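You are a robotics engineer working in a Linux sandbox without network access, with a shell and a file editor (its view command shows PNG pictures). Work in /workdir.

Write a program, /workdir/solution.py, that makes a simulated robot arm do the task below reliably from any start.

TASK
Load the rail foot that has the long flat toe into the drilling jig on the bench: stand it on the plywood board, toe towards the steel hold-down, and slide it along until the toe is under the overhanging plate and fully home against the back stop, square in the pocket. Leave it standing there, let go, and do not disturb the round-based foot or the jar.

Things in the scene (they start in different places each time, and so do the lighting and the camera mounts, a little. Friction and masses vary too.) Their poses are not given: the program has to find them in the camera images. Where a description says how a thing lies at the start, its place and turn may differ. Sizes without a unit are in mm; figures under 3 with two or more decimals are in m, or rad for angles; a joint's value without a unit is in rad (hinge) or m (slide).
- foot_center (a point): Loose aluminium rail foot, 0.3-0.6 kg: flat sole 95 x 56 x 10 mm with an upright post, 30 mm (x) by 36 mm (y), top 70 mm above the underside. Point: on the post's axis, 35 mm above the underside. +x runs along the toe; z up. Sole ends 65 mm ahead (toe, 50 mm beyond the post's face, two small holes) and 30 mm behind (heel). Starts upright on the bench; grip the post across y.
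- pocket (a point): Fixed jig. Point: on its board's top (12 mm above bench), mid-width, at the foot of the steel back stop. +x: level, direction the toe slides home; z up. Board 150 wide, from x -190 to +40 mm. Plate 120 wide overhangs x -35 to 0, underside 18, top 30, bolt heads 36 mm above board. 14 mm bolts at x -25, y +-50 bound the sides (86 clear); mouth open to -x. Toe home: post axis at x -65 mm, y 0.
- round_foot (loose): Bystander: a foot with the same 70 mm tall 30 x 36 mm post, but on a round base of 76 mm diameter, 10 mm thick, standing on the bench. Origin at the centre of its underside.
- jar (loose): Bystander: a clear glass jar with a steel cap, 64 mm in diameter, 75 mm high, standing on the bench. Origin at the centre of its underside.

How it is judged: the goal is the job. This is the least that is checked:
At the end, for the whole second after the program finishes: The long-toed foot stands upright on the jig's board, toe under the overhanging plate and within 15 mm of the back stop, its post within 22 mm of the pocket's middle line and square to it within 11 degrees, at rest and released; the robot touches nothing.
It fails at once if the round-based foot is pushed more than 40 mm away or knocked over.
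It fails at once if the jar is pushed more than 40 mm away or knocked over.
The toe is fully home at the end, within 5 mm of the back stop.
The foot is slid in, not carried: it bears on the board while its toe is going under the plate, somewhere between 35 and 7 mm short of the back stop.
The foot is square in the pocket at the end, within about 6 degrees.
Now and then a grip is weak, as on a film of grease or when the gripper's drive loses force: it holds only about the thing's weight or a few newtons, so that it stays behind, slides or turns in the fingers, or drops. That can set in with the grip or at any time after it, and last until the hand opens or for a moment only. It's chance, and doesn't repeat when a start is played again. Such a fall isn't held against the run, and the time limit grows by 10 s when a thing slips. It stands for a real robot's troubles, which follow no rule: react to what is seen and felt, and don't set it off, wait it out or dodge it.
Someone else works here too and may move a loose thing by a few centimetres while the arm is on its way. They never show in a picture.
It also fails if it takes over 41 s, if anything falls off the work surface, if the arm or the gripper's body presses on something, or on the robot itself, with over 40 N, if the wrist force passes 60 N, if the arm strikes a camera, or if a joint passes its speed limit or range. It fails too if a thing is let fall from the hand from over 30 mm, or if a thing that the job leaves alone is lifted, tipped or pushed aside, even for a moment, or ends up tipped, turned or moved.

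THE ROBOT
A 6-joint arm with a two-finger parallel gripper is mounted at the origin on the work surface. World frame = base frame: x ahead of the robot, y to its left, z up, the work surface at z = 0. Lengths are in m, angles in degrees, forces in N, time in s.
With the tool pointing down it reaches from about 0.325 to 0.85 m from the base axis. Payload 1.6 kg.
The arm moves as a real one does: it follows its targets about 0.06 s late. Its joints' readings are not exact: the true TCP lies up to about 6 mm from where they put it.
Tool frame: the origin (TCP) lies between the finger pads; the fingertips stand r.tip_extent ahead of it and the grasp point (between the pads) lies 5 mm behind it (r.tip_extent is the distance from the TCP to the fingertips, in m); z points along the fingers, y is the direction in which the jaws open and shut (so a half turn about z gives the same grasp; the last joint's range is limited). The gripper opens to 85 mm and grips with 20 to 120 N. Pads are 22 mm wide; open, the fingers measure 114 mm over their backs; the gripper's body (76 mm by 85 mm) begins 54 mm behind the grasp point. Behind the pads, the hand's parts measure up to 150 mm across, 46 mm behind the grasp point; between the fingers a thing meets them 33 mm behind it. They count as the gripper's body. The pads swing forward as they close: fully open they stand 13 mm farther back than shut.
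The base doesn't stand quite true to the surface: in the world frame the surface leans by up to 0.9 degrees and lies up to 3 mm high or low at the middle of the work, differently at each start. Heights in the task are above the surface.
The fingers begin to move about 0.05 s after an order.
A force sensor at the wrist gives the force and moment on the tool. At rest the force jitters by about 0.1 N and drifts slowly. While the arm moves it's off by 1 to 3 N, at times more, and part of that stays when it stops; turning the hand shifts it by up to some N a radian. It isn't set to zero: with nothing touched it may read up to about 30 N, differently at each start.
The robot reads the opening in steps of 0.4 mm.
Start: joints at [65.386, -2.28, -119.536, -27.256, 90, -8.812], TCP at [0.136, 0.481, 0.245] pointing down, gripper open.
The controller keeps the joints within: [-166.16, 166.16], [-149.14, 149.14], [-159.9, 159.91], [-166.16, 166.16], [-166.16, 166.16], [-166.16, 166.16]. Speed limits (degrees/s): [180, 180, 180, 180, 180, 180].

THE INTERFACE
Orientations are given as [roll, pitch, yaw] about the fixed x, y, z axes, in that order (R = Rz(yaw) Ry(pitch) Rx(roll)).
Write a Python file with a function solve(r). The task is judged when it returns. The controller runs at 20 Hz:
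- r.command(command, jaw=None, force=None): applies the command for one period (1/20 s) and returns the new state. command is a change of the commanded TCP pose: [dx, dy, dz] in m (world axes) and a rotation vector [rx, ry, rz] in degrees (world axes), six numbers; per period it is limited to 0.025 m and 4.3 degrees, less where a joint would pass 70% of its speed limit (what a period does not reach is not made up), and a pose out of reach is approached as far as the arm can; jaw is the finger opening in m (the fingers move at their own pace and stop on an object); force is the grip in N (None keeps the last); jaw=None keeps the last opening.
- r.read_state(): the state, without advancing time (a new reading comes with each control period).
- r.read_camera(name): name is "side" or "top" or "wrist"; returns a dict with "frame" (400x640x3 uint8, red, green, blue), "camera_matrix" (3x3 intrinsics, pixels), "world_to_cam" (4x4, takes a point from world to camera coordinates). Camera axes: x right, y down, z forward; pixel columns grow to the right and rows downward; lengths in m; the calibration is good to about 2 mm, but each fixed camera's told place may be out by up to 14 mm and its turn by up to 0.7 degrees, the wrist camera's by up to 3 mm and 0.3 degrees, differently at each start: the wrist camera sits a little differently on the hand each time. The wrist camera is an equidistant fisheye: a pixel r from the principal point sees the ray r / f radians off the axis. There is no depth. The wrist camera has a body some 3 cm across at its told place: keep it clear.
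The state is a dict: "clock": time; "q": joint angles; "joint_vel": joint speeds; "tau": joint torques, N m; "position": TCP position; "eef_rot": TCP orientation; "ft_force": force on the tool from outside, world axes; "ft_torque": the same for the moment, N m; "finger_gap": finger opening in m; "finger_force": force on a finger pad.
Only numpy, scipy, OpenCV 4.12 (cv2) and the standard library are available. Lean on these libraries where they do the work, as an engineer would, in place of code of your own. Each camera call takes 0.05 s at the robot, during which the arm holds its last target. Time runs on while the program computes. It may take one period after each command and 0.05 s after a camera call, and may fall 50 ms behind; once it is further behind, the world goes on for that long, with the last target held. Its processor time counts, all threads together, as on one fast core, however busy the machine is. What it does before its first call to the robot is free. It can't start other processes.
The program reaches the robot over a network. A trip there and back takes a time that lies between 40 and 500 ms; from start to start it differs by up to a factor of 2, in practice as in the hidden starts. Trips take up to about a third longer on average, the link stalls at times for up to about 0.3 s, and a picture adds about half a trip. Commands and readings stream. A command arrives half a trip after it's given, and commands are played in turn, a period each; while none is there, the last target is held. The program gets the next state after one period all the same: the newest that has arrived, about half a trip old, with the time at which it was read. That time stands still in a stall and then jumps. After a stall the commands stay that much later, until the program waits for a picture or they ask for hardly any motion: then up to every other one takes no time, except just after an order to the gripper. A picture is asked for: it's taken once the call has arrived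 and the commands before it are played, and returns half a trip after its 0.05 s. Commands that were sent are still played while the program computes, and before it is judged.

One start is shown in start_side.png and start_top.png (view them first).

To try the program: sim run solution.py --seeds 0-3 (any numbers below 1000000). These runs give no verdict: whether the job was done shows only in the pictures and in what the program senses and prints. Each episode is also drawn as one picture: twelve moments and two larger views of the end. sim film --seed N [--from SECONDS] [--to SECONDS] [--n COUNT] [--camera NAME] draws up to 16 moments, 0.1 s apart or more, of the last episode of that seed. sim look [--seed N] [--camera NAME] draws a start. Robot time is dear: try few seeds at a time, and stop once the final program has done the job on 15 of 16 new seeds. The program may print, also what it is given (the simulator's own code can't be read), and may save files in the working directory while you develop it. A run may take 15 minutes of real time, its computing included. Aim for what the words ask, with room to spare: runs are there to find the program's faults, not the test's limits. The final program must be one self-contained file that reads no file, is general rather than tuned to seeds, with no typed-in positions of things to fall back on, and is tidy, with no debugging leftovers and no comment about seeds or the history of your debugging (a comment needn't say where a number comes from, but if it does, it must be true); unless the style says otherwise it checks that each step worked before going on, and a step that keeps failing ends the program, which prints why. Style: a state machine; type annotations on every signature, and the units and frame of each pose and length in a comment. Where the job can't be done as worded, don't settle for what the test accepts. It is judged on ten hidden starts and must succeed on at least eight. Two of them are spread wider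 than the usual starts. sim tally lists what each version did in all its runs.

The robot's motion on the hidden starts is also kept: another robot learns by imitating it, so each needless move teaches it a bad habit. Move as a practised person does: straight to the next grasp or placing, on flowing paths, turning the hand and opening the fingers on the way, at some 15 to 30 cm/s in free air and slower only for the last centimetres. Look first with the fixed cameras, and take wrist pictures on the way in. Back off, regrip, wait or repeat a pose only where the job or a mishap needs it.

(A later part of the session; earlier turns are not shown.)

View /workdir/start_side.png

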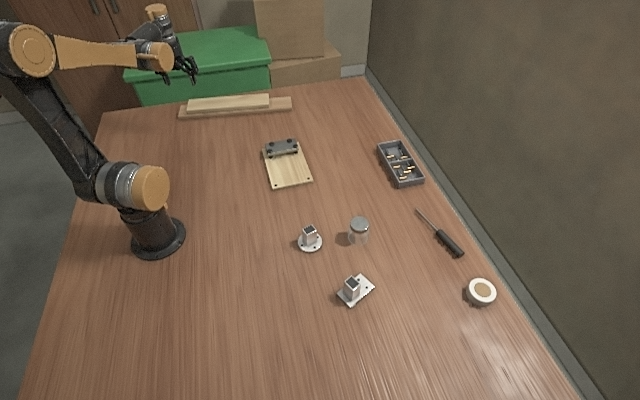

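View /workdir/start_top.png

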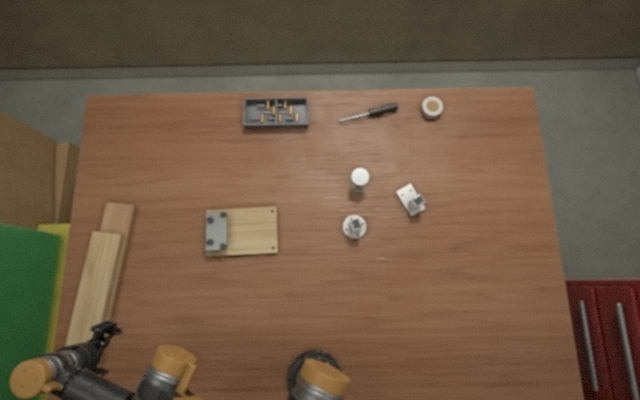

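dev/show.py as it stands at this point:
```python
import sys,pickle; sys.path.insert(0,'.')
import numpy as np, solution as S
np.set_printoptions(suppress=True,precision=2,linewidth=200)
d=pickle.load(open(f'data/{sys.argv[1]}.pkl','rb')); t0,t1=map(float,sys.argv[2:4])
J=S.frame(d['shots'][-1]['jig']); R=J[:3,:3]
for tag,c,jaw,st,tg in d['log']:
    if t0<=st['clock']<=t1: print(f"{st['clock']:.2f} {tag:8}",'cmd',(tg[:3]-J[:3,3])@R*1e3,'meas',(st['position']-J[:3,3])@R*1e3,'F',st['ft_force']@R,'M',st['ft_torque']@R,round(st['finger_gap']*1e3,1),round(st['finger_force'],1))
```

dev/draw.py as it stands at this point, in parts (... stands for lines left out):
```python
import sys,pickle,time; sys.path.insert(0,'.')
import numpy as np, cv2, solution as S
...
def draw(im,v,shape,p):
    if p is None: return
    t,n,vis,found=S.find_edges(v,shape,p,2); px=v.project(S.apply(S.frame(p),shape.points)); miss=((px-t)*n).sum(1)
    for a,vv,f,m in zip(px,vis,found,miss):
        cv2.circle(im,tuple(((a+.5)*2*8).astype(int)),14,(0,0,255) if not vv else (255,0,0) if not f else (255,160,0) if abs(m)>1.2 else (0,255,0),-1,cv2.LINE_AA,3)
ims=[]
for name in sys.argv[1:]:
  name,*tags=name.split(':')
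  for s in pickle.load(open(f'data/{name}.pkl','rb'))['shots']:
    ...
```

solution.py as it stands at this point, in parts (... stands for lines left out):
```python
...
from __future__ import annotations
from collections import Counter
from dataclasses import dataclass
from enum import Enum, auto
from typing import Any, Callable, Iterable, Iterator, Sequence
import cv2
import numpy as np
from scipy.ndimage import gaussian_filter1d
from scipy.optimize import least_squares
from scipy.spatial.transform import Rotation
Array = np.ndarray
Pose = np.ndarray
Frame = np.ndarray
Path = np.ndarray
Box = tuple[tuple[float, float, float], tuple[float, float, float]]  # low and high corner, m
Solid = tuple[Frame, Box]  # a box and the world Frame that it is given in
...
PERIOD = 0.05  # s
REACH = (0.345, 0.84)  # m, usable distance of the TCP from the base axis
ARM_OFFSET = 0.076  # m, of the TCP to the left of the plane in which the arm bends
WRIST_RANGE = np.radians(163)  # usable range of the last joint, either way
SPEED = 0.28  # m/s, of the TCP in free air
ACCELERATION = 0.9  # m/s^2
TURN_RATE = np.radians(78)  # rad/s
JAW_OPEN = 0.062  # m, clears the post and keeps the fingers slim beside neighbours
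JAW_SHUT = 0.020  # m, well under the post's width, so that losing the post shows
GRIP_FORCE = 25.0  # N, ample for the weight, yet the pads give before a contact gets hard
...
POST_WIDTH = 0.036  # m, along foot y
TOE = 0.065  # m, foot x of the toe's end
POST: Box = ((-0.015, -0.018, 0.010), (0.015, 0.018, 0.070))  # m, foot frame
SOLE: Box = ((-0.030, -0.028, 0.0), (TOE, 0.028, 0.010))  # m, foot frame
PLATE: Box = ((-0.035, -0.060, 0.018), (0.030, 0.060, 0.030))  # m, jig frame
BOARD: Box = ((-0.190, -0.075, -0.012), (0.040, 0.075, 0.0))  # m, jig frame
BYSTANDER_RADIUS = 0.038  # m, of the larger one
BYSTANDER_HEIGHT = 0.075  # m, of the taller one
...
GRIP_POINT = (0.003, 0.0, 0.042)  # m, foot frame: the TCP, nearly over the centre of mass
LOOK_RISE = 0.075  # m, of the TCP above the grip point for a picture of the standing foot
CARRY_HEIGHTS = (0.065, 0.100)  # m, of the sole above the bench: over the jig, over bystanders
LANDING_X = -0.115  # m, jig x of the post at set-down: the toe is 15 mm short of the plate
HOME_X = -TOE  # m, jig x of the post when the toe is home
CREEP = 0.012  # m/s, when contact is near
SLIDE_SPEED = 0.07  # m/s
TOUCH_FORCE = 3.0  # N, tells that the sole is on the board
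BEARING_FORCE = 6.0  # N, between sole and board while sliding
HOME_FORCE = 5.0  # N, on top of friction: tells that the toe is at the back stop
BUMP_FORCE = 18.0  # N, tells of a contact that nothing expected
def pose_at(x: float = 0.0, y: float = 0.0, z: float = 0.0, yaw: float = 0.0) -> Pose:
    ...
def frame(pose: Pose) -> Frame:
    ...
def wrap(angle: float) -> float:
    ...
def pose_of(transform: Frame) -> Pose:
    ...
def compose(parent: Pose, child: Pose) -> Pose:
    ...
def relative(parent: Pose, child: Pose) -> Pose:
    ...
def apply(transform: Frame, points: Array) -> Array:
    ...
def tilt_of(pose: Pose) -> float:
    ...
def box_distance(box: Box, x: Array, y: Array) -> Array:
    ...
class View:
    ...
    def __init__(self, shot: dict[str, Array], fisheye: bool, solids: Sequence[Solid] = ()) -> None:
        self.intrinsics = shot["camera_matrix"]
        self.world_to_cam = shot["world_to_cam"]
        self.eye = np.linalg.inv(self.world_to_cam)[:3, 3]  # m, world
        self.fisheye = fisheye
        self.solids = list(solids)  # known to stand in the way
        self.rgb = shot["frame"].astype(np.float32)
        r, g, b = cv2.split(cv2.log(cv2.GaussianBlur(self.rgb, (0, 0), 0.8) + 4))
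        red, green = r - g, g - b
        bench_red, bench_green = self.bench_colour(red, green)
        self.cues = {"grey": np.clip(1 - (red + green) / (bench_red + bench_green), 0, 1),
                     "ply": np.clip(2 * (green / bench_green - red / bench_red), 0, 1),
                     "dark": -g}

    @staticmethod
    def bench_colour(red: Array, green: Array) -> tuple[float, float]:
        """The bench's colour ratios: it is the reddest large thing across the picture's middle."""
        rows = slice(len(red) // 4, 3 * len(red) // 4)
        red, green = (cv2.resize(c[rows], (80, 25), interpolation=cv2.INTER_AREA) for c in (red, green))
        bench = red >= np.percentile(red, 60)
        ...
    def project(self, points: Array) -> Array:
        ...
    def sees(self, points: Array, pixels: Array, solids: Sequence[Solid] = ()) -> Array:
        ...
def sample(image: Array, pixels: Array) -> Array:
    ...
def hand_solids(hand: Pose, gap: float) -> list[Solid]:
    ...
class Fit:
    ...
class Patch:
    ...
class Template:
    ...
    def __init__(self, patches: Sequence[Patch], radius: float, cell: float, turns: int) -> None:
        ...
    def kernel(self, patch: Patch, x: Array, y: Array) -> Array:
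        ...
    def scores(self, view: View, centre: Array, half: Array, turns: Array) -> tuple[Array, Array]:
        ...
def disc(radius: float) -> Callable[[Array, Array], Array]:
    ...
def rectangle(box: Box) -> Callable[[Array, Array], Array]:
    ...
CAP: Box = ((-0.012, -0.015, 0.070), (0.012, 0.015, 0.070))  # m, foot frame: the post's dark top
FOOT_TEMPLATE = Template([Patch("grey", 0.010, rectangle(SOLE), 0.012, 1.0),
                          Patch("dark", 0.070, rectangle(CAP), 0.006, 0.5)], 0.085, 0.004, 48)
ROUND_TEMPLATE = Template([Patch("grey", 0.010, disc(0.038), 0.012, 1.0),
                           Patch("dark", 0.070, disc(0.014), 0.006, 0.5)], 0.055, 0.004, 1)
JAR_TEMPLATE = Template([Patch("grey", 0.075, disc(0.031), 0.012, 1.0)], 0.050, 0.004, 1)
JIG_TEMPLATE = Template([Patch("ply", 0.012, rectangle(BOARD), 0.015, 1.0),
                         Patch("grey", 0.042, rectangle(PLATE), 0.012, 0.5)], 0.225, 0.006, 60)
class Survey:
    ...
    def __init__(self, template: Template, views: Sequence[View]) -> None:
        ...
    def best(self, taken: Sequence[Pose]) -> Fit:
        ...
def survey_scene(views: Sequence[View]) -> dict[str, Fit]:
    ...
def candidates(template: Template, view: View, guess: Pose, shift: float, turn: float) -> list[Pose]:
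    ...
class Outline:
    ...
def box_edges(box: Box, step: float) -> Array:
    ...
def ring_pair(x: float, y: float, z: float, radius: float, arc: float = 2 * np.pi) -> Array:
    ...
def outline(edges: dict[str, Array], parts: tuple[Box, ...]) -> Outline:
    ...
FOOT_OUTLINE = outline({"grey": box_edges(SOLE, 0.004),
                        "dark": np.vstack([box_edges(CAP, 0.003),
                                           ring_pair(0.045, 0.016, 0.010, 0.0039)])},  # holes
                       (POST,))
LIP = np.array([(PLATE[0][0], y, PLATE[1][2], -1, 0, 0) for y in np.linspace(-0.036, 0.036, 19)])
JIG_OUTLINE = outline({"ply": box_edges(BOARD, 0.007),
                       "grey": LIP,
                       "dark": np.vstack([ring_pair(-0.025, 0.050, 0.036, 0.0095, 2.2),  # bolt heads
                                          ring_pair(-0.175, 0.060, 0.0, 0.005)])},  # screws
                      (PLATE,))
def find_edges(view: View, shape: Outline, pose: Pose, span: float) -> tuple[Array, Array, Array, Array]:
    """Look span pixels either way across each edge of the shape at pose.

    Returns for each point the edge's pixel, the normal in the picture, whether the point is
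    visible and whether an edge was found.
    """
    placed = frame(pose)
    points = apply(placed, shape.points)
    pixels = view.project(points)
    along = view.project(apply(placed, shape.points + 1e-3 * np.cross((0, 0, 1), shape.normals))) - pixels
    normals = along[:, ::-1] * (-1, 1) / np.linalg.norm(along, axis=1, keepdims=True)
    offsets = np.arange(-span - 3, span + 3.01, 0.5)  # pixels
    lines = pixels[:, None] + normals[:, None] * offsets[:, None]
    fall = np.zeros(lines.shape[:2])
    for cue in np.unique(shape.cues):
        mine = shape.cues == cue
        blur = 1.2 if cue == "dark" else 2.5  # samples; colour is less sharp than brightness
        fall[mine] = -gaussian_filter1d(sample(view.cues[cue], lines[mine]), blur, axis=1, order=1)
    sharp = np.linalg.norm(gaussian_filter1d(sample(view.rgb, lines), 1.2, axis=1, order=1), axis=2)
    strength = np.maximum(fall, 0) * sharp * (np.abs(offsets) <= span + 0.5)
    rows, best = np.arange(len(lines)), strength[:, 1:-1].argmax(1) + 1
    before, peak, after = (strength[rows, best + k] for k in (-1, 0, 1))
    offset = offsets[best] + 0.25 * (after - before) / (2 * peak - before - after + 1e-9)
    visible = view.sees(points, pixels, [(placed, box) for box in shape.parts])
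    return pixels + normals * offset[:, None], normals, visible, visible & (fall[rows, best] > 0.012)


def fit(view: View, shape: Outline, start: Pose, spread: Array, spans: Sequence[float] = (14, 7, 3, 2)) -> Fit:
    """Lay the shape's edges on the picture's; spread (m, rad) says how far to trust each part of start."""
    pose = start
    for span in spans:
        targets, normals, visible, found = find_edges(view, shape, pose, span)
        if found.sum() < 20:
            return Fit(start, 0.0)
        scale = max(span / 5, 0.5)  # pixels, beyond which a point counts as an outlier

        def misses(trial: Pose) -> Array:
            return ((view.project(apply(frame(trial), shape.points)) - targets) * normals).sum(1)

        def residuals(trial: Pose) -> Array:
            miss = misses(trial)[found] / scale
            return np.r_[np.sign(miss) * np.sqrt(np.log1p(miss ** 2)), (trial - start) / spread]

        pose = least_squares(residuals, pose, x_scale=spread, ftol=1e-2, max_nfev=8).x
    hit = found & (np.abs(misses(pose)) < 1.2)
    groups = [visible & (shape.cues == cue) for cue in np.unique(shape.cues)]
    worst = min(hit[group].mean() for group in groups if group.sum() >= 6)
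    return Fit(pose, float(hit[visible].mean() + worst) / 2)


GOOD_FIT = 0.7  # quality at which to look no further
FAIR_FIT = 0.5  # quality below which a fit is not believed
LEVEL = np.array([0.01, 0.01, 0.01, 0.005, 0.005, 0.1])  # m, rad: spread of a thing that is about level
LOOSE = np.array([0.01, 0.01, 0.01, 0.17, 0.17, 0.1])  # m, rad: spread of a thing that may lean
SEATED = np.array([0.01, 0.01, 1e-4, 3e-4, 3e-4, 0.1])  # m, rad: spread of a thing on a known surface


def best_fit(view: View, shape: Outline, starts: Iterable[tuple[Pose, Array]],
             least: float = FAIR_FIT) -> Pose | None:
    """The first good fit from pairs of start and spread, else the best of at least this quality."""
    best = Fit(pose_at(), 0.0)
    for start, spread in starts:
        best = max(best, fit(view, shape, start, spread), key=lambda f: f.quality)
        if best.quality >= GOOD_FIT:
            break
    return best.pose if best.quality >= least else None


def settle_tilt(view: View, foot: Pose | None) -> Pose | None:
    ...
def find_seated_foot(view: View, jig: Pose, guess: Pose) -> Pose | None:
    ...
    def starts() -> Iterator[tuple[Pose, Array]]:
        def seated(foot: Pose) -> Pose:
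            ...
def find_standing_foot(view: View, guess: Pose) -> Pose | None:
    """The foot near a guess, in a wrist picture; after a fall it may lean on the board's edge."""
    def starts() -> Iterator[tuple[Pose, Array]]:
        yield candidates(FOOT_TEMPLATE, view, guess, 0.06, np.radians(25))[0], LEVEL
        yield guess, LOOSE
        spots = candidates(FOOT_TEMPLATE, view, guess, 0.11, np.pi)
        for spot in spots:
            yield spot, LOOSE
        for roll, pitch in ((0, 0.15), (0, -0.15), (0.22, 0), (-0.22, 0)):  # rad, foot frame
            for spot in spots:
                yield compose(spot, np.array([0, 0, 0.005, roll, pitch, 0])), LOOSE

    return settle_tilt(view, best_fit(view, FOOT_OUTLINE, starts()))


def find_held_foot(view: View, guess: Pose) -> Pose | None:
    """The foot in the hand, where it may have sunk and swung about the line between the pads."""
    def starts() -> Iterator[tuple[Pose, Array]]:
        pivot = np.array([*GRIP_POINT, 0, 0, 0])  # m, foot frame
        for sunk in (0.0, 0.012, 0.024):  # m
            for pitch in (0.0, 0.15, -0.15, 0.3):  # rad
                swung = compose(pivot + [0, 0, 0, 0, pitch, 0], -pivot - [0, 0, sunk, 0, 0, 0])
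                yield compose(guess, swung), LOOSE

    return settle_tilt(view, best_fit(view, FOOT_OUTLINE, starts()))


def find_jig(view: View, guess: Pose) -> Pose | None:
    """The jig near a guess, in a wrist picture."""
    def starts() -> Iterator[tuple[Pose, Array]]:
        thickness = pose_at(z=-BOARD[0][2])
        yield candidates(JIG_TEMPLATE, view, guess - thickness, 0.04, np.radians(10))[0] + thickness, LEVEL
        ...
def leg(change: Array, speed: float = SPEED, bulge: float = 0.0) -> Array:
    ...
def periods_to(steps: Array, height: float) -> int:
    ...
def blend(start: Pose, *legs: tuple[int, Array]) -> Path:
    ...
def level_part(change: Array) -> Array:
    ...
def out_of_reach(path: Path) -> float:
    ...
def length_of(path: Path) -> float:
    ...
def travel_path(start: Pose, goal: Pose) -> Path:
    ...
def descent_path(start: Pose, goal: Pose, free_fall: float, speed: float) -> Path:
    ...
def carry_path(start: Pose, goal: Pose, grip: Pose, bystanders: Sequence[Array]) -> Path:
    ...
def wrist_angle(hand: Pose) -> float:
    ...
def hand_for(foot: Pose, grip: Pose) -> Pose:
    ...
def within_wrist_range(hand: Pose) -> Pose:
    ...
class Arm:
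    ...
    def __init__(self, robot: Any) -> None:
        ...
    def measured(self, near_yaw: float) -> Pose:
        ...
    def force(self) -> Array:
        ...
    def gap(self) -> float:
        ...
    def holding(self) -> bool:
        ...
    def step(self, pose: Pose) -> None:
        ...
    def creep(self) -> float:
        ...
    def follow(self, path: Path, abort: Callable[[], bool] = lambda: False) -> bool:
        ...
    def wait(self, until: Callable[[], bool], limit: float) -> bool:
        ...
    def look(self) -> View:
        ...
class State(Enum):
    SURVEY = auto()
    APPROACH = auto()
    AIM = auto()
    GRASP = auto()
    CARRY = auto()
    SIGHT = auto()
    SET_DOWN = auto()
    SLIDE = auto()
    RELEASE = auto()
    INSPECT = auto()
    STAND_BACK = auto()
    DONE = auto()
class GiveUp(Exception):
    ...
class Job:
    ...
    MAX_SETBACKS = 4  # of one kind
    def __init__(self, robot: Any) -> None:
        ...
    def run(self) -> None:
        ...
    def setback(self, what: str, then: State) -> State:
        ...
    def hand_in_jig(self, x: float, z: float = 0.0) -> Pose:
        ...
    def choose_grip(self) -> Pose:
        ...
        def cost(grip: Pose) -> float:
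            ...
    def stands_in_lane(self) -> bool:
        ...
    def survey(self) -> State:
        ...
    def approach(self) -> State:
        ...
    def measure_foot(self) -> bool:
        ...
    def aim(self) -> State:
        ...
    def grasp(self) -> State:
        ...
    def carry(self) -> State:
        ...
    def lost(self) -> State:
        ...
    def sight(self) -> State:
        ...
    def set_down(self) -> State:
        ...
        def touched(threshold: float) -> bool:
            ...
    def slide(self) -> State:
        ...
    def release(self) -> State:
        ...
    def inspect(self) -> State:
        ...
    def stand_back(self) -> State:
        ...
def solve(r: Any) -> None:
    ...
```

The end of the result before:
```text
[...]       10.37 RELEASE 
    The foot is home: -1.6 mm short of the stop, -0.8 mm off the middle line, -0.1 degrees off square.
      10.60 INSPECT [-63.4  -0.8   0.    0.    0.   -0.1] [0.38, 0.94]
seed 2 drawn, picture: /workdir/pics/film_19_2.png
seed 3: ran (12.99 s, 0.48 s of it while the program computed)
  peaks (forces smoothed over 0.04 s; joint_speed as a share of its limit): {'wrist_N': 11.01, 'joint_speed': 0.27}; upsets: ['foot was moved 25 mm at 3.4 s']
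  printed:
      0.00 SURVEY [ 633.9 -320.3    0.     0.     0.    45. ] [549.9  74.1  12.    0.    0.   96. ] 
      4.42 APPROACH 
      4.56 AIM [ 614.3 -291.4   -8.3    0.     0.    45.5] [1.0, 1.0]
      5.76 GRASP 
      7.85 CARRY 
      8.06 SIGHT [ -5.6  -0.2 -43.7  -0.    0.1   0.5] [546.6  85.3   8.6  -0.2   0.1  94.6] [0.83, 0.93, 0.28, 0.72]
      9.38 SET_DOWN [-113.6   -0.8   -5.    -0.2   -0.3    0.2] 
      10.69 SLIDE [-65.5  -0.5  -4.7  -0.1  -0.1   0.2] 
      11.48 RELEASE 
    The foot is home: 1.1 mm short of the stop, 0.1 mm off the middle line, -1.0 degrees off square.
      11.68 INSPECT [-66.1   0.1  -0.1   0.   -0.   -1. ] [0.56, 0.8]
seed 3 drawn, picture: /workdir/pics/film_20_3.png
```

```bash
cd /workdir; python3 dev/draw.py b_1 b_2 b_3; python3 dev/show.py b_1 7.4 9.9;  python3 dev/show.py b_2 7.4 9.9
```

View /workdir/pics/z.png

```text
b_1 SIGHT [553.2 267.    6.4   0.    0.1 121.9] [-123.6   10.9   59.6    3.8   -0.8    0.4]
b_2 SIGHT [503.  294.    8.2   0.    0.   58.2] [-110.4  -12.4   57.    -0.     0.     2.4]
b_3 SIGHT [546.6  85.3   8.6  -0.2   0.1  94.6] [-134.8   -6.1   54.6   -0.1   -0.2    1.8]
b_3 INSPECT [546.6  85.1   6.4  -0.6   0.1  94.8] [-66.1   0.1  -0.1   0.    0.   -1. ]
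7.41 SET_DOWN cmd [-113.02    4.03   82.26] meas [-117.42    3.55   90.66] F [ 4.01  7.67 -4.61] M [ 0.1  -0.09 -0.13] 35.8 25.2
7.46 SET_DOWN cmd [-113.03    4.03   74.98] meas [-115.3     2.92   83.15] F [ 4.53  6.04 -3.99] M [ 0.17 -0.09 -0.13] 35.8 25.2
7.51 SET_DOWN cmd [-113.04    4.03   67.69] meas [-115.42    3.18   76.16] F [ 4.14  7.7  -5.17] M [ 0.2  -0.12 -0.12] 35.8 25.2
7.56 SET_DOWN cmd [-113.05    4.02   60.41] meas [-116.05    2.96   69.79] F [ 4.45  7.2  -5.46] M [ 0.12 -0.03 -0.11] 35.8 25.2
7.61 SET_DOWN cmd [-113.06    4.02   53.35] meas [-116.21    2.93   62.66] F [ 4.56  6.9  -6.28] M [ 0.14 -0.08 -0.13] 35.8 25.2
7.66 SET_DOWN cmd [-113.06    4.02   47.66] meas [-116.15    3.12   55.47] F [ 4.12  7.98 -5.35] M [ 0.15 -0.09 -0.12] 35.8 25.2
7.71 SET_DOWN cmd [-113.07    4.02   44.09] meas [-116.03    3.41   49.35] F [ 4.28  6.46 -6.49] M [ 0.15 -0.07 -0.12] 35.8 25.2
7.75 SET_DOWN cmd [-113.07    4.02   42.63] meas [-115.95    3.64   45.76] F [ 4.03  7.32 -5.73] M [ 0.12 -0.08 -0.1 ] 35.8 25.2
7.81 SET_DOWN cmd [-113.07    4.02   42.03] meas [-115.92    3.75   43.37] F [ 5.    6.59 -5.62] M [ 0.15 -0.06 -0.14] 35.8 25.2
7.86 SET_DOWN cmd [-113.07    4.02   41.43] meas [-115.9     3.39   43.07] F [ 4.91  6.8  -3.89] M [ 0.22 -0.15 -0.09] 35.8 24.9
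7.91 SET_DOWN cmd [-113.07    4.02   40.83] meas [-115.86    3.11   42.96] F [ 4.32  6.98 -2.41] M [ 0.29 -0.16 -0.08] 35.8 24.7
7.96 SET_DOWN cmd [-113.07    4.02   40.23] meas [-115.94    2.92   42.75] F [ 4.15  6.38 -1.04] M [ 0.25 -0.17 -0.11] 35.8 24.7
8.01 SLIDE    cmd [-113.07    4.02   39.63] meas [-116.1     2.78   42.44] F [4.39 7.21 1.74] M [ 0.28 -0.21 -0.1 ] 35.8 24.9
8.06 SLIDE    cmd [-111.82    4.02   39.59] meas [-116.37    2.74   42.12] F [3.17 6.49 2.12] M [ 0.23 -0.19 -0.14] 35.8 24.8
8.11 SLIDE    cmd [-109.32    4.02   39.6 ] meas [-115.94    2.68   42.24] F [1.66 6.13 4.5 ] M [ 0.2   0.07 -0.12] 35.8 25.0
8.16 SLIDE    cmd [-105.82    4.02   39.62] meas [-113.73    2.48   42.01] F [0.66 5.45 6.9 ] M [ 0.14  0.12 -0.13] 35.8 25.4
8.21 SLIDE    cmd [-102.32    4.02   39.69] meas [-110.58    2.24   41.98] F [1.75 5.3  6.92] M [ 0.13  0.14 -0.13] 35.8 25.5
8.26 SLIDE    cmd [-98.82   4.02  39.81] meas [-107.02    2.13   42.  ] F [1.29 6.13 7.91] M [ 0.11  0.12 -0.12] 35.8 25.5
8.31 SLIDE    cmd [-95.32   4.02  39.92] meas [-103.4     2.12   42.01] F [2.42 6.1  8.19] M [ 0.1   0.12 -0.12] 35.8 25.5
8.36 SLIDE    cmd [-91.82   4.02  40.06] meas [-99.79   2.14  42.04] F [1.74 6.24 7.17] M [ 0.11  0.11 -0.13] 35.8 25.4
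8.40 SLIDE    cmd [-88.32   4.02  40.2 ] meas [-96.8    2.17  42.05] F [0.96 5.38 7.65] M [ 0.13  0.12 -0.12] 35.8 25.3
8.46 SLIDE    cmd [-84.82   4.02  40.32] meas [-92.62   2.24  42.07] F [1.42 5.48 6.12] M [ 0.12  0.13 -0.11] 35.8 25.3
8.51 SLIDE    cmd [-81.32   4.02  40.45] meas [-89.05   2.29  42.09] F [1.4  5.65 6.15] M [ 0.09  0.11 -0.13] 35.8 25.3
8.56 SLIDE    cmd [-77.82   4.02  40.55] meas [-85.49   2.34  42.11] F [2.27 5.79 5.75] M [ 0.12  0.1  -0.12] 35.8 25.2
8.61 SLIDE    cmd [-74.63   4.02  40.66] meas [-81.96   2.39  42.12] F [2.59 5.44 5.12] M [ 0.11  0.1  -0.12] 35.8 25.2
8.66 SLIDE    cmd [-72.24   4.02  40.75] meas [-78.69   2.41  42.14] F [2.75 6.36 5.25] M [ 0.14  0.05 -0.1 ] 35.8 25.2
8.71 SLIDE    cmd [-70.45   4.02  40.83] meas [-76.07   2.44  42.15] F [2.   6.01 5.11] M [ 0.13  0.06 -0.1 ] 35.8 25.2
8.76 SLIDE    cmd [-69.1    4.02  40.92] meas [-74.13   2.48  42.16] F [1.81 5.43 5.1 ] M [ 0.12  0.07 -0.11] 35.8 25.1
8.81 SLIDE    cmd [-68.09   4.02  41.  ] meas [-72.69   2.52  42.17] F [1.79 5.64 4.9 ] M [ 0.12  0.06 -0.12] 35.8 25.1
8.86 SLIDE    cmd [-67.34   4.02  41.09] meas [-71.63   2.57  42.18] F [1.79 6.16 4.92] M [ 0.12  0.07 -0.12] 35.8 25.0
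8.91 SLIDE    cmd [-66.74   4.02  41.17] meas [-70.82   2.62  42.18] F [2.34 6.33 4.01] M [ 0.11  0.07 -0.13] 35.8 25.0
8.96 SLIDE    cmd [-66.14   4.02  41.25] meas [-70.19   2.67  42.18] F [2.32 6.   4.13] M [ 0.09  0.06 -0.15] 35.8 25.0
9.01 SLIDE    cmd [-65.54   4.02  41.31] meas [-69.59   2.72  42.18] F [2.36 6.1  3.53] M [ 0.12  0.06 -0.13] 35.8 25.0
9.06 SLIDE    cmd [-64.94   4.02  41.37] meas [-68.99   2.77  42.18] F [1.82 5.62 3.55] M [ 0.12  0.05 -0.1 ] 35.8 24.9
9.11 SLIDE    cmd [-64.34   4.02  41.42] meas [-68.38   2.81  42.19] F [2.04 5.98 3.73] M [ 0.12  0.06 -0.11] 35.8 24.9
9.16 SLIDE    cmd [-63.74   4.02  41.48] meas [-67.77   2.84  42.19] F [2.32 5.94 3.76] M [ 0.11  0.08 -0.14] 35.8 24.9
9.21 SLIDE    cmd [-63.14   4.02  41.53] meas [-67.15   2.88  42.19] F [2.22 5.8  3.84] M [ 0.11  0.06 -0.12] 35.8 24.9
9.26 SLIDE    cmd [-62.54   4.02  41.59] meas [-66.53   2.91  42.2 ] F [2.36 5.67 3.4 ] M [ 0.11  0.06 -0.11] 35.8 24.9
9.31 SLIDE    cmd [-61.94   4.02  41.65] meas [-65.9    2.94  42.2 ] F [2.47 5.73 2.95] M [ 0.11  0.07 -0.11] 35.8 24.9
9.36 SLIDE    cmd [-61.34   4.02  41.7 ] meas [-65.28   2.98  42.2 ] F [2.34 6.14 2.96] M [ 0.12  0.04 -0.1 ] 35.8 24.8
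9.41 SLIDE    cmd [-60.74   4.02  41.74] meas [-64.66   3.01  42.2 ] F [2.79 5.92 2.49] M [ 0.13  0.05 -0.14] 35.8 24.8
9.46 SLIDE    cmd [-60.14   4.02  41.78] meas [-64.04   3.03  42.21] F [2.81 5.95 2.38] M [ 0.11  0.06 -0.12] 35.8 24.8
9.51 SLIDE    cmd [-59.54   4.02  41.81] meas [-63.5    3.08  42.25] F [0.95 5.21 2.12] M [-0.05  0.38 -0.15] 35.8 24.8
9.56 SLIDE    cmd [-58.94   4.02  41.84] meas [-63.34   3.18  42.39] F [-1.53  3.7   0.94] M [-0.32  0.96 -0.18] 35.8 24.7
9.61 SLIDE    cmd [-58.34   4.02  41.87] meas [-63.23   3.32  42.5 ] F [-3.24  3.79  0.15] M [-0.36  1.36 -0.2 ] 35.8 24.7
9.66 RELEASE  cmd [-57.74   4.02  41.87] meas [-63.15   3.4   42.59] F [-4.93  3.76 -0.16] M [-0.39  1.67 -0.19] 35.8 24.7
9.71 RELEASE  cmd [-57.74   4.02  41.87] meas [-63.09   3.44  42.66] F [-5.56  3.38 -0.34] M [-0.46  1.89 -0.19] 35.8 24.8
9.76 RELEASE  cmd [-57.74   4.02  41.87] meas [-61.27   3.62  42.07] F [ 4.38  6.   -2.27] M [ 0.08 -0.08 -0.11] 40.3 0.0
9.81 RELEASE  cmd [-57.74   4.02  41.87] meas [-59.42   3.62  41.77] F [ 3.78  6.19 -1.33] M [ 0.09 -0.07 -0.12] 47.9 0.0
9.86 RELEASE  cmd [-57.74   4.02  41.87] meas [-57.8    3.37  41.65] F [ 4.33  6.16 -1.98] M [ 0.06 -0.08 -0.1 ] 55.0 0.0
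7.42 SET_DOWN cmd [-112.63   -1.45   66.7 ] meas [-111.37   -1.88   76.75] F [ -2.18   2.45 -10.72] M [-0.08  0.02  0.03] 35.8 26.8
7.47 SET_DOWN cmd [-112.63   -1.45   59.88] meas [-111.35   -1.91   69.91] F [ -1.44   2.18 -10.52] M [-0.09  0.04  0.03] 35.8 26.8
7.51 SET_DOWN cmd [-112.64   -1.45   53.2 ] meas [-111.34   -1.92   64.2 ] F [ -0.63   1.84 -11.36] M [-0.1   0.02  0.01] 35.8 26.8
7.56 SET_DOWN cmd [-112.64   -1.46   47.71] meas [-111.39   -1.9    57.47] F [ -0.55   1.74 -10.75] M [-0.11 -0.01  0.02] 35.8 26.8
7.62 SET_DOWN cmd [-112.64   -1.46   44.24] meas [-111.63   -1.71   50.65] F [ -1.72   2.31 -10.9 ] M [-0.08  0.03  0.03] 35.8 26.8
7.67 SET_DOWN cmd [-112.64   -1.46   42.81] meas [-111.81   -1.61   46.74] F [ -1.03   2.54 -11.91] M [-0.08  0.04  0.03] 35.8 26.8
7.71 SET_DOWN cmd [-112.65   -1.46   42.21] meas [-111.82   -1.66   45.07] F [ -1.62   2.89 -11.95] M [-0.1   0.02  0.02] 35.8 26.8
7.77 SET_DOWN cmd [-112.65   -1.46   41.61] meas [-111.62   -1.81   44.18] F [ -1.37   3.27 -10.89] M [-0.12  0.01  0.02] 35.8 26.8
7.81 SET_DOWN cmd [-112.65   -1.46   41.01] meas [-111.5   -1.8   43.7] F [ -1.18   3.74 -10.48] M [-0.03 -0.04  0.02] 35.8 26.7
7.87 SET_DOWN cmd [-112.65   -1.46   40.41] meas [-111.51   -1.87   42.95] F [ -1.62   3.48 -10.67] M [-0.11  0.03  0.02] 35.8 26.8
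7.92 SET_DOWN cmd [-112.65   -1.46   39.81] meas [-111.5    -1.84   42.24] F [ -1.67   2.91 -10.63] M [-0.13  0.05  0.01] 35.8 26.8
7.97 SET_DOWN cmd [-112.65   -1.46   39.21] meas [-111.52   -1.81   41.51] F [ -1.62   2.87 -10.47] M [-0.12  0.03  0.02] 35.8 26.8
8.02 SET_DOWN cmd [-112.65   -1.46   38.61] meas [-111.35   -1.96   41.12] F [-2.67  4.72 -2.01] M [0.46 0.57 0.03] 35.8 27.7
8.07 SLIDE    cmd [-112.65   -1.46   38.01] meas [-111.08   -2.2    40.96] F [-3.3   5.64  2.91] M [0.69 0.73 0.03] 35.8 28.2
8.11 SLIDE    cmd [-111.4    -1.46   38.06] meas [-110.86   -2.34   40.83] F [-4.53  5.44  9.76] M [1.05 0.96 0.04] 35.8 29.0
8.17 SLIDE    cmd [-108.9    -1.46   38.21] meas [-110.11   -2.7    40.89] F [-5.81  5.03  6.13] M [0.81 0.98 0.11] 35.8 28.7
8.22 SLIDE    cmd [-105.4    -1.46   38.5 ] meas [-108.52   -3.39   40.95] F [-5.94  4.66  3.95] M [0.55 0.89 0.11] 35.8 28.4
8.27 SLIDE    cmd [-101.9    -1.46   38.72] meas [-105.88   -3.99   41.  ] F [-4.44  2.73 -0.65] M [0.04 0.66 0.08] 35.8 27.9
8.32 SLIDE    cmd [-98.4   -1.46  38.89] meas [-102.52   -3.92   41.01] F [-3.74  3.11 -1.02] M [0.12 0.56 0.09] 35.8 27.9
8.36 SLIDE    cmd [-94.9   -1.46  38.97] meas [-99.67  -3.85  41.02] F [-4.06  3.29 -1.66] M [0.12 0.52 0.08] 35.8 27.8
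8.42 SLIDE    cmd [-91.4   -1.46  39.04] meas [-95.6   -3.78  41.03] F [-4.28  2.12 -0.88] M [0.12 0.55 0.08] 35.8 27.8
8.47 SLIDE    cmd [-87.9   -1.46  39.1 ] meas [-92.04  -3.72  41.04] F [-4.33  1.26 -0.88] M [0.14 0.54 0.08] 35.8 27.8
8.52 SLIDE    cmd [-84.4   -1.46  39.18] meas [-88.48  -3.65  41.06] F [-4.39  2.56 -0.99] M [0.11 0.51 0.07] 35.8 27.8
8.57 SLIDE    cmd [-80.9   -1.46  39.25] meas [-84.95  -3.58  41.07] F [-3.82  2.25 -1.99] M [0.1  0.49 0.06] 35.8 27.8
8.61 SLIDE    cmd [-77.4   -1.46  39.32] meas [-81.99  -3.52  41.08] F [-3.9   2.4  -2.69] M [0.1  0.5  0.08] 35.8 27.8
8.67 SLIDE    cmd [-74.21  -1.46  39.38] meas [-77.8   -3.32  41.08] F [-3.08  2.61 -1.52] M [0.08 0.5  0.07] 35.8 27.8
8.72 SLIDE    cmd [-71.82  -1.46  39.42] meas [-74.5   -3.14  41.09] F [-3.09  2.36 -2.37] M [0.09 0.45 0.07] 35.8 27.8
8.77 SLIDE    cmd [-70.03  -1.46  39.48] meas [-71.89  -2.99  41.09] F [-3.35  2.72 -1.76] M [0.1  0.49 0.07] 35.8 27.8
8.82 SLIDE    cmd [-68.68  -1.46  39.53] meas [-69.96  -2.88  41.1 ] F [-3.89  2.37 -1.25] M [0.07 0.49 0.08] 35.8 27.8
8.87 SLIDE    cmd [-67.67  -1.46  39.59] meas [-68.56  -2.81  41.1 ] F [-3.86  2.68 -0.97] M [0.07 0.52 0.08] 35.8 27.8
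8.92 SLIDE    cmd [-66.91  -1.46  39.66] meas [-67.46  -2.69  41.1 ] F [-3.66  2.7  -1.48] M [0.04 0.51 0.06] 35.8 27.8
8.97 SLIDE    cmd [-66.31  -1.46  39.73] meas [-66.65  -2.56  41.09] F [-3.84  2.49 -1.48] M [0.   0.5  0.06] 35.8 27.8
9.01 SLIDE    cmd [-65.71  -1.46  39.8 ] meas [-66.13  -2.46  41.09] F [-3.86  2.92 -1.16] M [0.03 0.51 0.09] 35.8 27.8
9.06 SLIDE    cmd [-65.11  -1.46  39.86] meas [-65.52  -2.35  41.08] F [-4.03  2.14 -1.13] M [-0.    0.53  0.07] 35.8 27.8
9.12 SLIDE    cmd [-64.51  -1.46  39.94] meas [-64.77  -2.2   41.07] F [-3.77  2.24 -1.36] M [-0.01  0.48  0.07] 35.8 27.8
9.17 SLIDE    cmd [-63.91  -1.46  40.01] meas [-64.13  -2.07  41.07] F [-4.04  1.99 -2.01] M [0.01 0.5  0.07] 35.8 27.8
9.22 SLIDE    cmd [-63.31  -1.46  40.08] meas [-63.49  -1.94  41.07] F [-3.5   2.15 -2.6 ] M [-0.01  0.48  0.06] 35.8 27.8
9.27 SLIDE    cmd [-62.71  -1.46  40.13] meas [-62.86  -1.82  41.06] F [-3.67  2.27 -2.54] M [0.01 0.48 0.07] 35.8 27.7
9.32 SLIDE    cmd [-62.11  -1.46  40.17] meas [-62.24  -1.71  41.06] F [-3.72  2.42 -2.38] M [0.03 0.46 0.05] 35.8 27.7
9.36 SLIDE    cmd [-61.51  -1.46  40.22] meas [-61.72  -1.64  41.06] F [-3.35  2.48 -2.14] M [0.02 0.47 0.07] 35.8 27.7
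9.42 SLIDE    cmd [-60.91  -1.46  40.26] meas [-61.01  -1.55  41.06] F [-3.44  2.92 -2.71] M [0.06 0.44 0.07] 35.8 27.6
9.47 SLIDE    cmd [-60.31  -1.46  40.32] meas [-60.4   -1.49  41.06] F [-3.19  2.52 -3.19] M [0.04 0.41 0.06] 35.8 27.6
9.52 SLIDE    cmd [-59.71  -1.46  40.36] meas [-59.84  -1.45  41.06] F [-6.48  3.07 -1.71] M [0.17 0.93 0.11] 35.8 27.8
9.57 SLIDE    cmd [-59.11  -1.46  40.39] meas [-59.72  -1.54  41.01] F [-15.48   4.66   6.59] M [0.75 2.45 0.35] 35.8 28.7
9.62 RELEASE  cmd [-58.51  -1.46  40.45] meas [-59.65  -1.64  40.98] F [-21.91   7.    12.01] M [1.31 3.47 0.57] 35.8 29.5
9.62 RELEASE  cmd [-58.51  -1.46  40.45] meas [-59.65  -1.64  40.98] F [-21.91   7.    12.01] M [1.31 3.47 0.57] 35.8 29.5
9.62 RELEASE  cmd [-58.51  -1.46  40.45] meas [-59.65  -1.64  40.98] F [-21.91   7.    12.01] M [1.31 3.47 0.57] 35.8 29.5
9.76 RELEASE  cmd [-58.51  -1.46  40.45] meas [-57.48  -0.45  41.04] F [-1.76  2.6  -6.39] M [-0.13  0.02  0.03] 45.2 0.0
9.81 RELEASE  cmd [-58.51  -1.46  40.45] meas [-56.79   0.42  41.03] F [-0.75  3.82 -6.71] M [-0.03 -0.07  0.03] 52.8 0.0
9.86 RELEASE  cmd [-58.51  -1.46  40.67] meas [-56.76   0.45  40.99] F [-1.33  2.92 -6.29] M [-0.11  0.01  0.04] 59.9 0.0
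```

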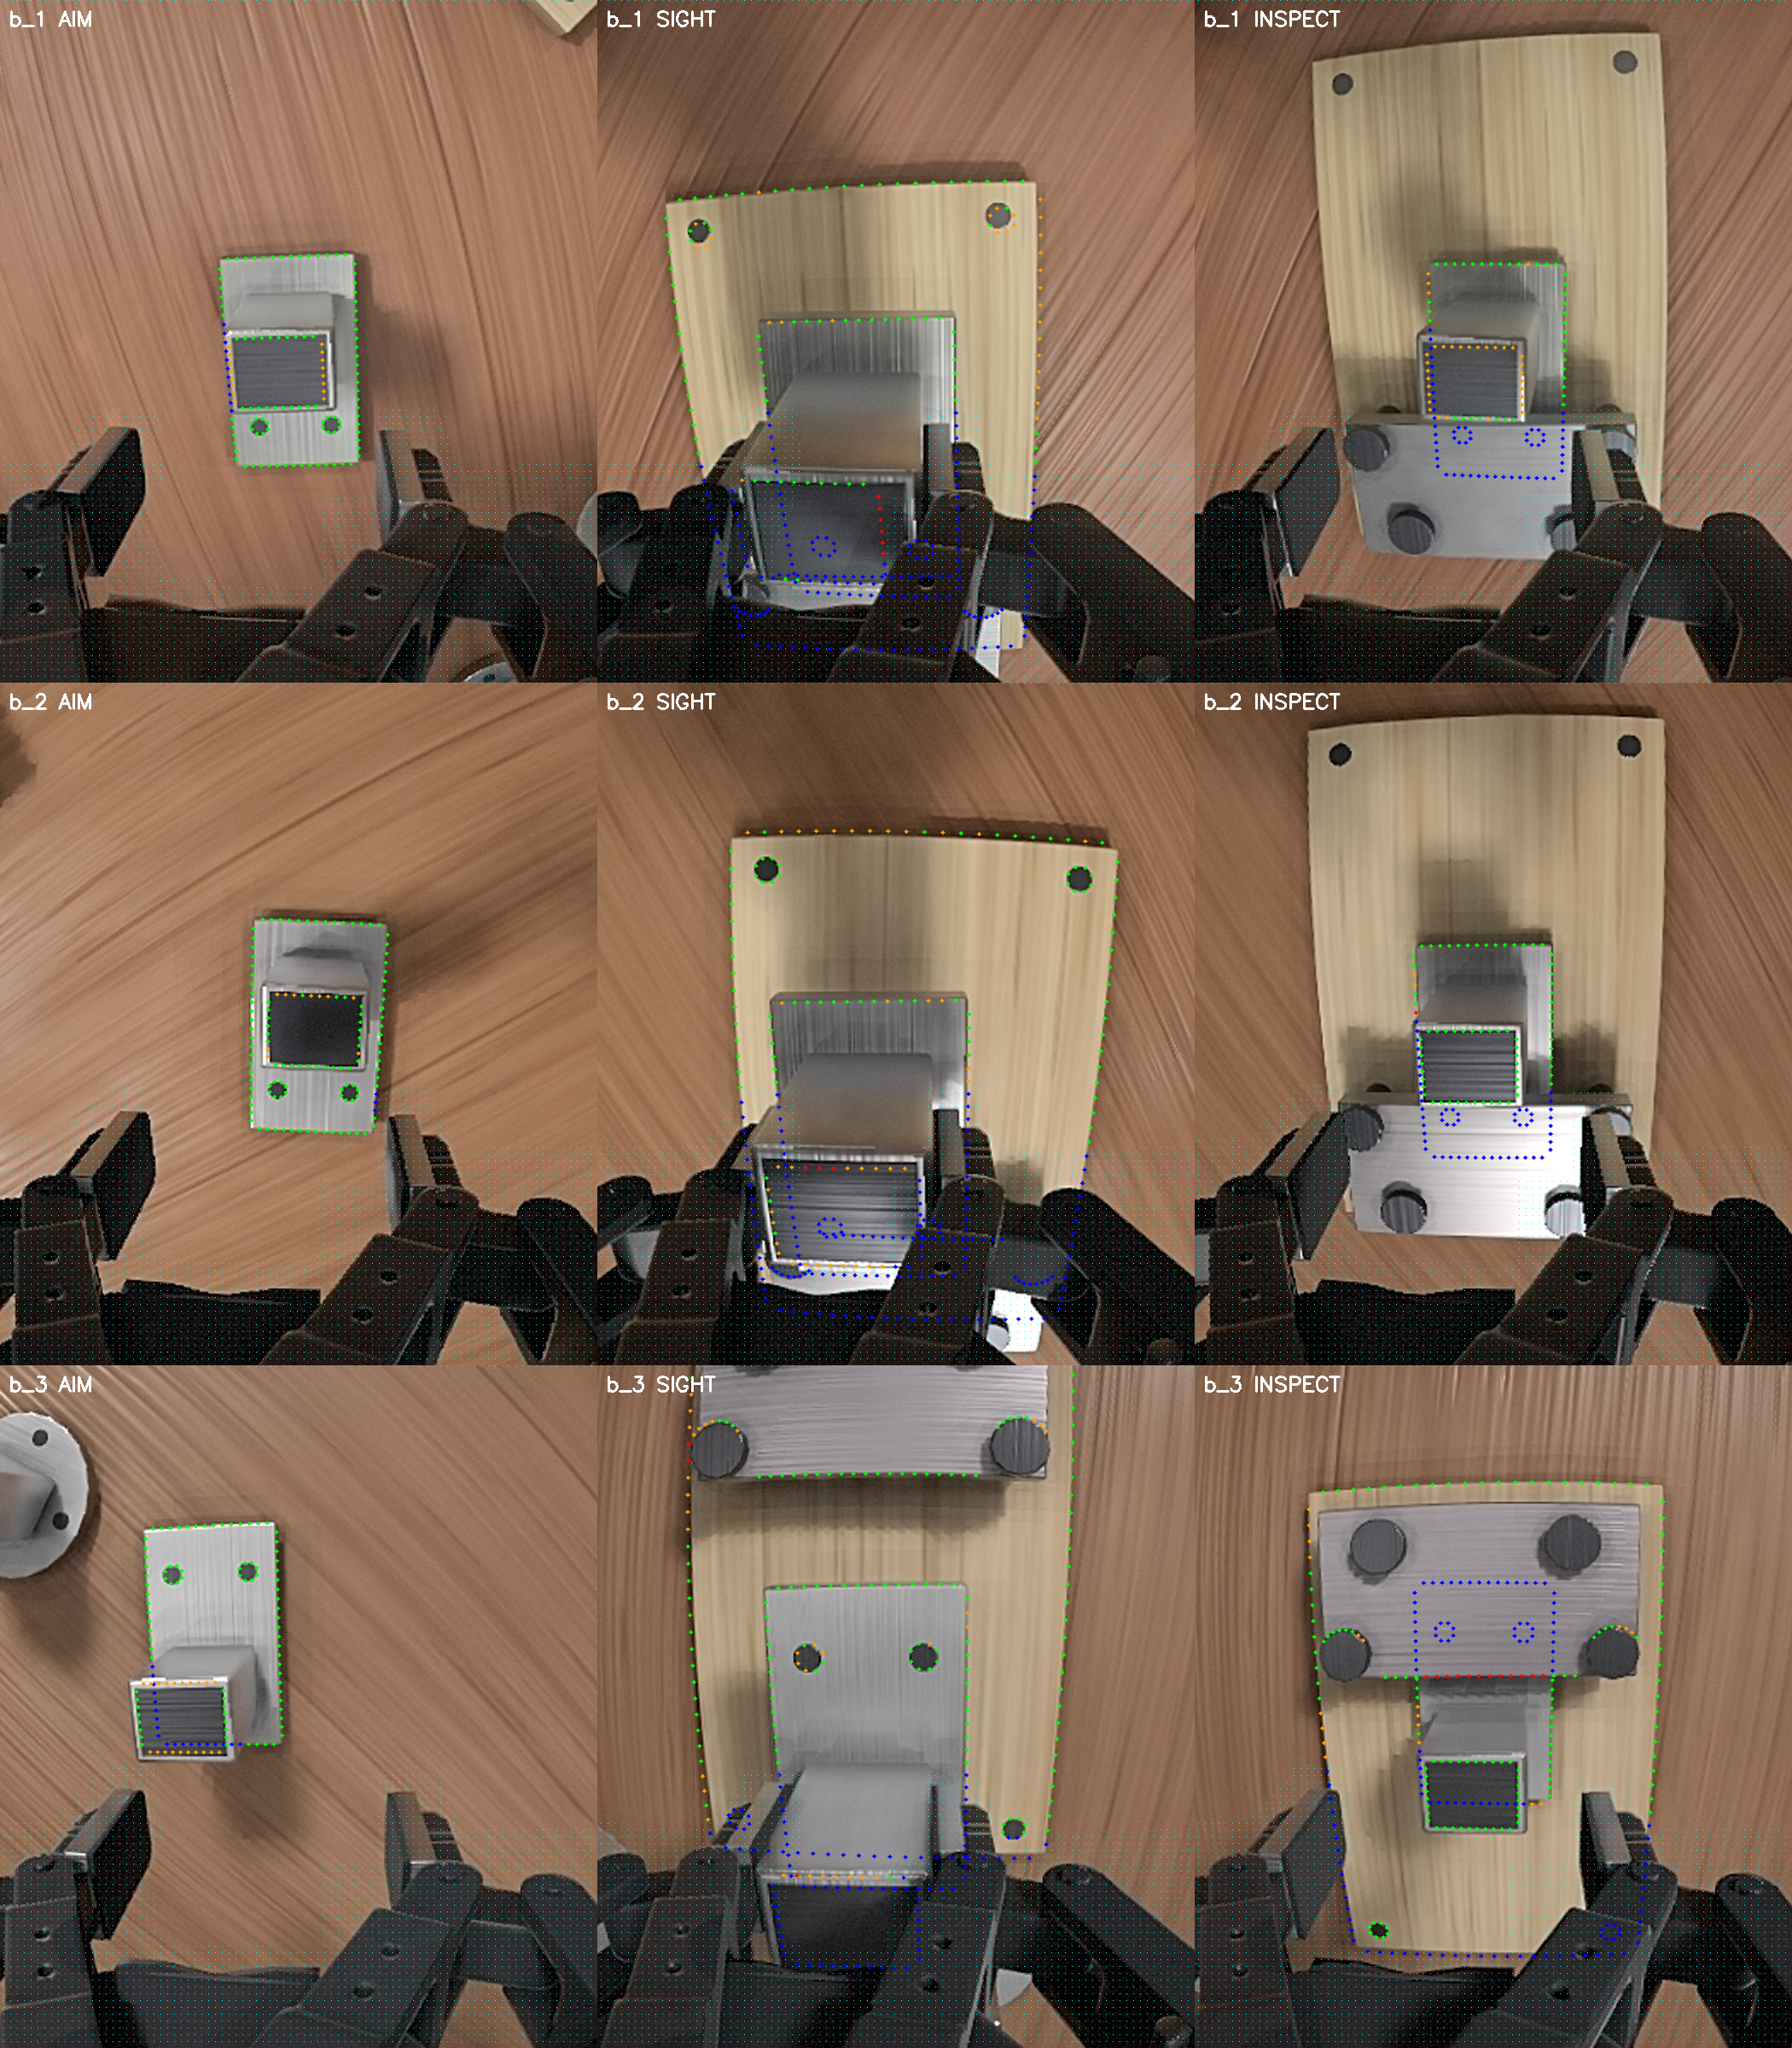

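```bash
cd /workdir; cat > dev/ed.py <<'EOF'
class Ed:
    def __init__(s,p): s.p=p; s.s=open(p).read()
    def rep(s,a,b):
        assert a in s.s,a
        s.s=s.s.replace(a,b)
    def between(s,a,b,new):
        i=s.s.index(a); j=s.s.index(b,i); s.s=s.s[:i]+new+s.s[j:]
    def save(s): open(s.p,'w').write(s.s)
EOF
python3 - <<'EOF'
import sys; sys.path.insert(0,'dev')
from ed import Ed
e=Ed('solution.py')
e.rep('''                     "dark": -g}
''','''                     "dark": -g}
        # The same cues as sums of the colour channels: blur and shadow do not shift their edges.
        r0, b0 = np.exp(bench_red), np.exp(-bench_green)  # the bench's red and blue, per green
        mix = (1 - b0) / (r0 - b0)
        self.weights = {"grey": np.array([-b0 / r0, 0, 1]),
                        "ply": 3 * np.array([-mix, 1, mix - 1]),
                        "dark": np.array([-0.3, -0.5, -0.2])}
''')
e.between('    fall = np.zeros(lines','    strength =','''    colours = sample(view.rgb, lines)
    level = colours.mean(axis=(1, 2))[:, None] + 10
    cue = np.einsum("ijk,ik->ij", colours, [view.weights[name] for name in shape.cues]) / level
    fall = -gaussian_filter1d(cue, 2.0, axis=1, order=1)
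    sharp = np.linalg.norm(gaussian_filter1d(colours, 1.2, axis=1, order=1), axis=2)
''')
e.between('def fit(view','    hit = found','''def fit(view: View, shape: Outline, start: Pose, spread: Array, spans: Sequence[float] = (14, 7, 3, 2)) -> Fit:
    """Lay the shape's edges on the picture's.

    spread (m, rad; the thing's frame) says how far from start each part of the Pose may well be.
    """
    origin, change = frame(start), np.zeros(6)  # change: in units of the spread
    for span in spans:
        targets, normals, visible, found = find_edges(view, shape, compose(start, change * spread), span)
        if found.sum() < 20:
            return Fit(start, 0.0)
        scale = max(span / 5, 0.7)  # pixels, beyond which a point counts as an outlier

        def misses(trial: Array) -> Array:
            pixels = view.project(apply(origin @ frame(trial * spread), shape.points))
            return ((pixels - targets) * normals).sum(1)

        def residuals(trial: Array) -> Array:
            miss = misses(trial)[found] / scale
            return np.r_[np.sign(miss) * np.sqrt(np.log1p(miss ** 2)), 2 * trial]

        change = least_squares(residuals, change, ftol=1e-2, max_nfev=8).x
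''')
e.rep('np.abs(misses(pose)) < 1.2','np.abs(misses(change)) < 1.5')
e.rep('Fit(pose, float(hit','Fit(compose(start, change * spread), float(hit')
e.between('LEVEL = np.array','\n\ndef best_fit','''# Spreads (m, rad; the thing's frame).
LEVEL = np.array([0.02, 0.02, 0.01, 0.012, 0.012, 0.1])  # on the bench
LOOSE = np.array([0.02, 0.02, 0.01, 0.17, 0.17, 0.1])  # perhaps leaning on something
SEATED = np.array([0.02, 0.02, 3e-4, 1e-3, 1e-3, 0.1])  # on a surface that has been measured
HELD = np.array([0.006, 0.002, 0.004, 0.004, 0.08, 0.004])  # between the pads
''')
e.rep("yield compose(guess, swung), LOOSE","yield compose(guess, swung), HELD")
e.rep('''HELD

    return settle_tilt(view, best_fit(view, FOOT_OUTLINE, starts()))''','''HELD

    return best_fit(view, FOOT_OUTLINE, starts())''')
e.save()
EOF
cat > dev/resid.py <<'EOF'
import sys,pickle,time,glob; sys.path.insert(0,'.')
import numpy as np, cv2, solution as S
np.set_printoptions(suppress=True,precision=1,linewidth=200)
U=np.r_[[1e3]*3,[57.3]*3]
Q=[]; f0=S.fit
def fit(*a):
    f=f0(*a); Q.append(round(f.quality,2)); return f
S.fit=fit
def res(v,shape,p):
    if p is None: return None
    t,n,vis,found=S.find_edges(v,shape,p,2); px=v.project(S.apply(S.frame(p),shape.points)); miss=((t-px)*n).sum(1)
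    o=[]
    for cue in np.unique(shape.cues):
        for z in np.unique(shape.points[shape.cues==cue,2]):
            for nm,k in (('+x',shape.normals[:,0]>.7),('-x',shape.normals[:,0]<-.7),('y',abs(shape.normals[:,1])>.7)):
                m=k&found&(shape.cues==cue)&(shape.points[:,2]==z)
                if m.sum()>2: o.append(f'{cue[0]}{z*1e3:.0f}{nm}:{np.median(miss[m]):.1f}')
    return ' '.join(o)
for name in sys.argv[1:]:
  for s in pickle.load(open(f'data/{name}.pkl','rb'))['shots']:
    if s['name']!='wrist': continue
    A=S.Arm.__new__(S.Arm); A.state=s['state']; h=A.measured(0); v=S.View(s['shot'],True,S.hand_solids(h,A.gap)); Q.clear()
    if s['tag']=='AIM':
        f=S.find_standing_foot(v,s['foot']); print(name,'AIM',f*U,Q,res(v,S.FOOT_OUTLINE,fit(v,S.FOOT_OUTLINE,f,S.LOOSE).pose))
    elif s['tag']=='SIGHT':
        f=S.find_held_foot(v,S.compose(h,s['grip'])); print(name,'HELD',None if f is None else S.relative(S.compose(h,s['grip']),f)*U,Q,res(v,S.FOOT_OUTLINE,f)); Q.clear()
        f=S.compose(h,s['grip']); v.solids+=[(S.frame(f),S.SOLE),(S.frame(f),S.POST)]
        j=S.find_jig(v,s['jig']); print(name,'JIG ',None if j is None else j*U,Q,res(v,S.JIG_OUTLINE,j))
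    else:
        j=S.best_fit(v,S.JIG_OUTLINE,[(s['jig'],S.LEVEL)]);print(name,'JIG2',None if j is None else j*U,Q,res(v,S.JIG_OUTLINE,j)); j=s['jig'] if j is None else j;Q.clear()
        v.solids.append((S.frame(j),S.PLATE)); f=S.find_seated_foot(v,j,s['foot']); print(name,'SEAT',None if f is None else S.relative(j,f)*U,Q,res(v,S.FOOT_OUTLINE,f))
EOF
python3 dev/resid.py a_7 b_1 b_2 b_3 | sort -s -k2,2
```

```text
a_7 AIM [ 424.6 -282.5   -9.     0.     0.   -47.2] [0.94, 0.94, 0.94] d10+x:0.1 d10-x:-0.5 d10y:-0.1 d70+x:0.3 d70-x:0.4 d70y:0.2 g10+x:-0.1 g10y:-0.1
b_1 AIM [ 441.3  -27.4   -5.8    0.     0.  -103.3] [1.0, 1.0, 1.0] d10+x:0.5 d10-x:-0.5 d10y:-0.1 d70+x:0.2 d70-x:0.2 d70y:0.4 g10+x:-0.2 g10-x:0.0 g10y:-0.2
b_2 AIM [652.3 -81.5  -8.7   0.    0.  147.2] [1.0, 1.0, 1.0] d10+x:0.6 d10-x:-0.6 d10y:-0.1 d70+x:0.3 d70-x:0.2 d70y:0.6 g10+x:-0.3 g10-x:0.0 g10y:-0.3
b_3 AIM [ 614.2 -291.3   -8.6    0.     0.    45.5] [1.0, 1.0, 1.0] d10+x:-0.1 d10-x:-0.2 d10y:-0.1 d70+x:0.1 d70-x:0.1 d70y:0.3 g10+x:0.1 g10-x:0.1 g10y:-0.3
a_7 HELD [-1.5  2.  -3.6  0.  -0.9 -0. ] [1.0] d10+x:0.5 d10-x:-0.3 d10y:-0.2 d70+x:0.0 g10+x:-0.2 g10y:-0.3
b_1 HELD [ 2.3 -2.7  0.4 -0.  -0.9  0.1] [0.76] d70+x:1.3 d70-x:0.1 g10-x:-0.0 g10y:-0.1
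b_2 HELD [ 0.9  0.1  1.6 -0.  -1.4  0. ] [0.74] d70+x:0.1 d70-x:0.1 g10-x:0.1 g10y:-0.1
b_3 HELD [-2.4  0.8 -4.6 -0.  -3.1  0. ] [0.94] d10+x:0.2 d10-x:0.1 d10y:0.3 d70+x:0.0 g10+x:0.0 g10y:-0.3
a_7 JIG  [468.4 261.5  11.2   0.3   0.1  68.3] [0.82] d36+x:-0.5 d36y:0.4 g30-x:-0.2 p0y:0.0
b_1 JIG  [553.4 267.7   4.9   0.3   0.2 122. ] [0.62, 0.62, 0.38, 0.5, 0.0, 0.36] d0+x:-2.4 d0-x:2.4 d0y:-0.7 p0-x:-0.1 p0y:0.0
b_2 JIG  [504.  295.6   8.    0.1  -0.   58.2] [0.58, 0.29, 0.0, 0.28, 0.0, 0.0] d0+x:-2.4 d0-x:2.3 d0y:-0.9 p0-x:-0.1 p0y:-0.0
b_3 JIG  [546.9  85.8   6.1   0.1  -0.3  94.7] [0.32, 0.31, 0.76] d0y:-1.0 d36+x:-0.4 d36y:0.2 g30-x:-0.2 p0y:-0.0
a_7 JIG2 [468.3 260.8  11.   -0.4   0.4  68.4] [0.82] d0y:-0.3 d36+x:-0.2 d36y:1.3 g30-x:-0.1 p0+x:0.0 p0y:-0.1
b_1 JIG2 [553.3 268.    5.7  -0.4   0.9 122.1] [0.66] d0+x:-2.5 d0-x:2.4 d0y:-0.8 d36+x:-0.5 g30-x:-0.5 p0-x:0.1 p0y:-0.2
b_2 JIG2 [504.1 295.2   7.9   0.4   0.1  58.1] [0.65] d0+x:-2.5 d0-x:2.4 d0y:-0.6 d36+x:-0.2 g30-x:0.1 p0-x:-0.2 p0y:0.0
b_3 JIG2 [546.7  85.1   5.7  -0.5   0.   94.8] [0.9] d0y:-0.4 d36+x:0.3 d36y:1.2 g30-x:0.1 p0+x:-0.0 p0y:-0.1
a_7 SEAT [-66.5  -2.8  -0.1   0.   -0.   -0.6] [0.9] d70+x:-0.1 d70-x:-0.2 d70y:-0.0 g10y:-0.8
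b_1 SEAT [-66.9   3.1  -0.1  -0.   -0.   -2. ] [0.88] d70+x:0.0 d70-x:0.6 d70y:0.0 g10-x:-0.6 g10y:-0.3
b_2 SEAT [-64.6  -0.3   0.   -0.    0.   -0. ] [0.87] d70+x:0.4 d70-x:0.1 d70y:-0.1 g10-x:0.3 g10y:-0.3
b_3 SEAT [-66.3   0.2  -0.    0.   -0.   -1. ] [0.85] d70+x:0.1 d70-x:0.1 d70y:-0.1 g10y:-0.7
```

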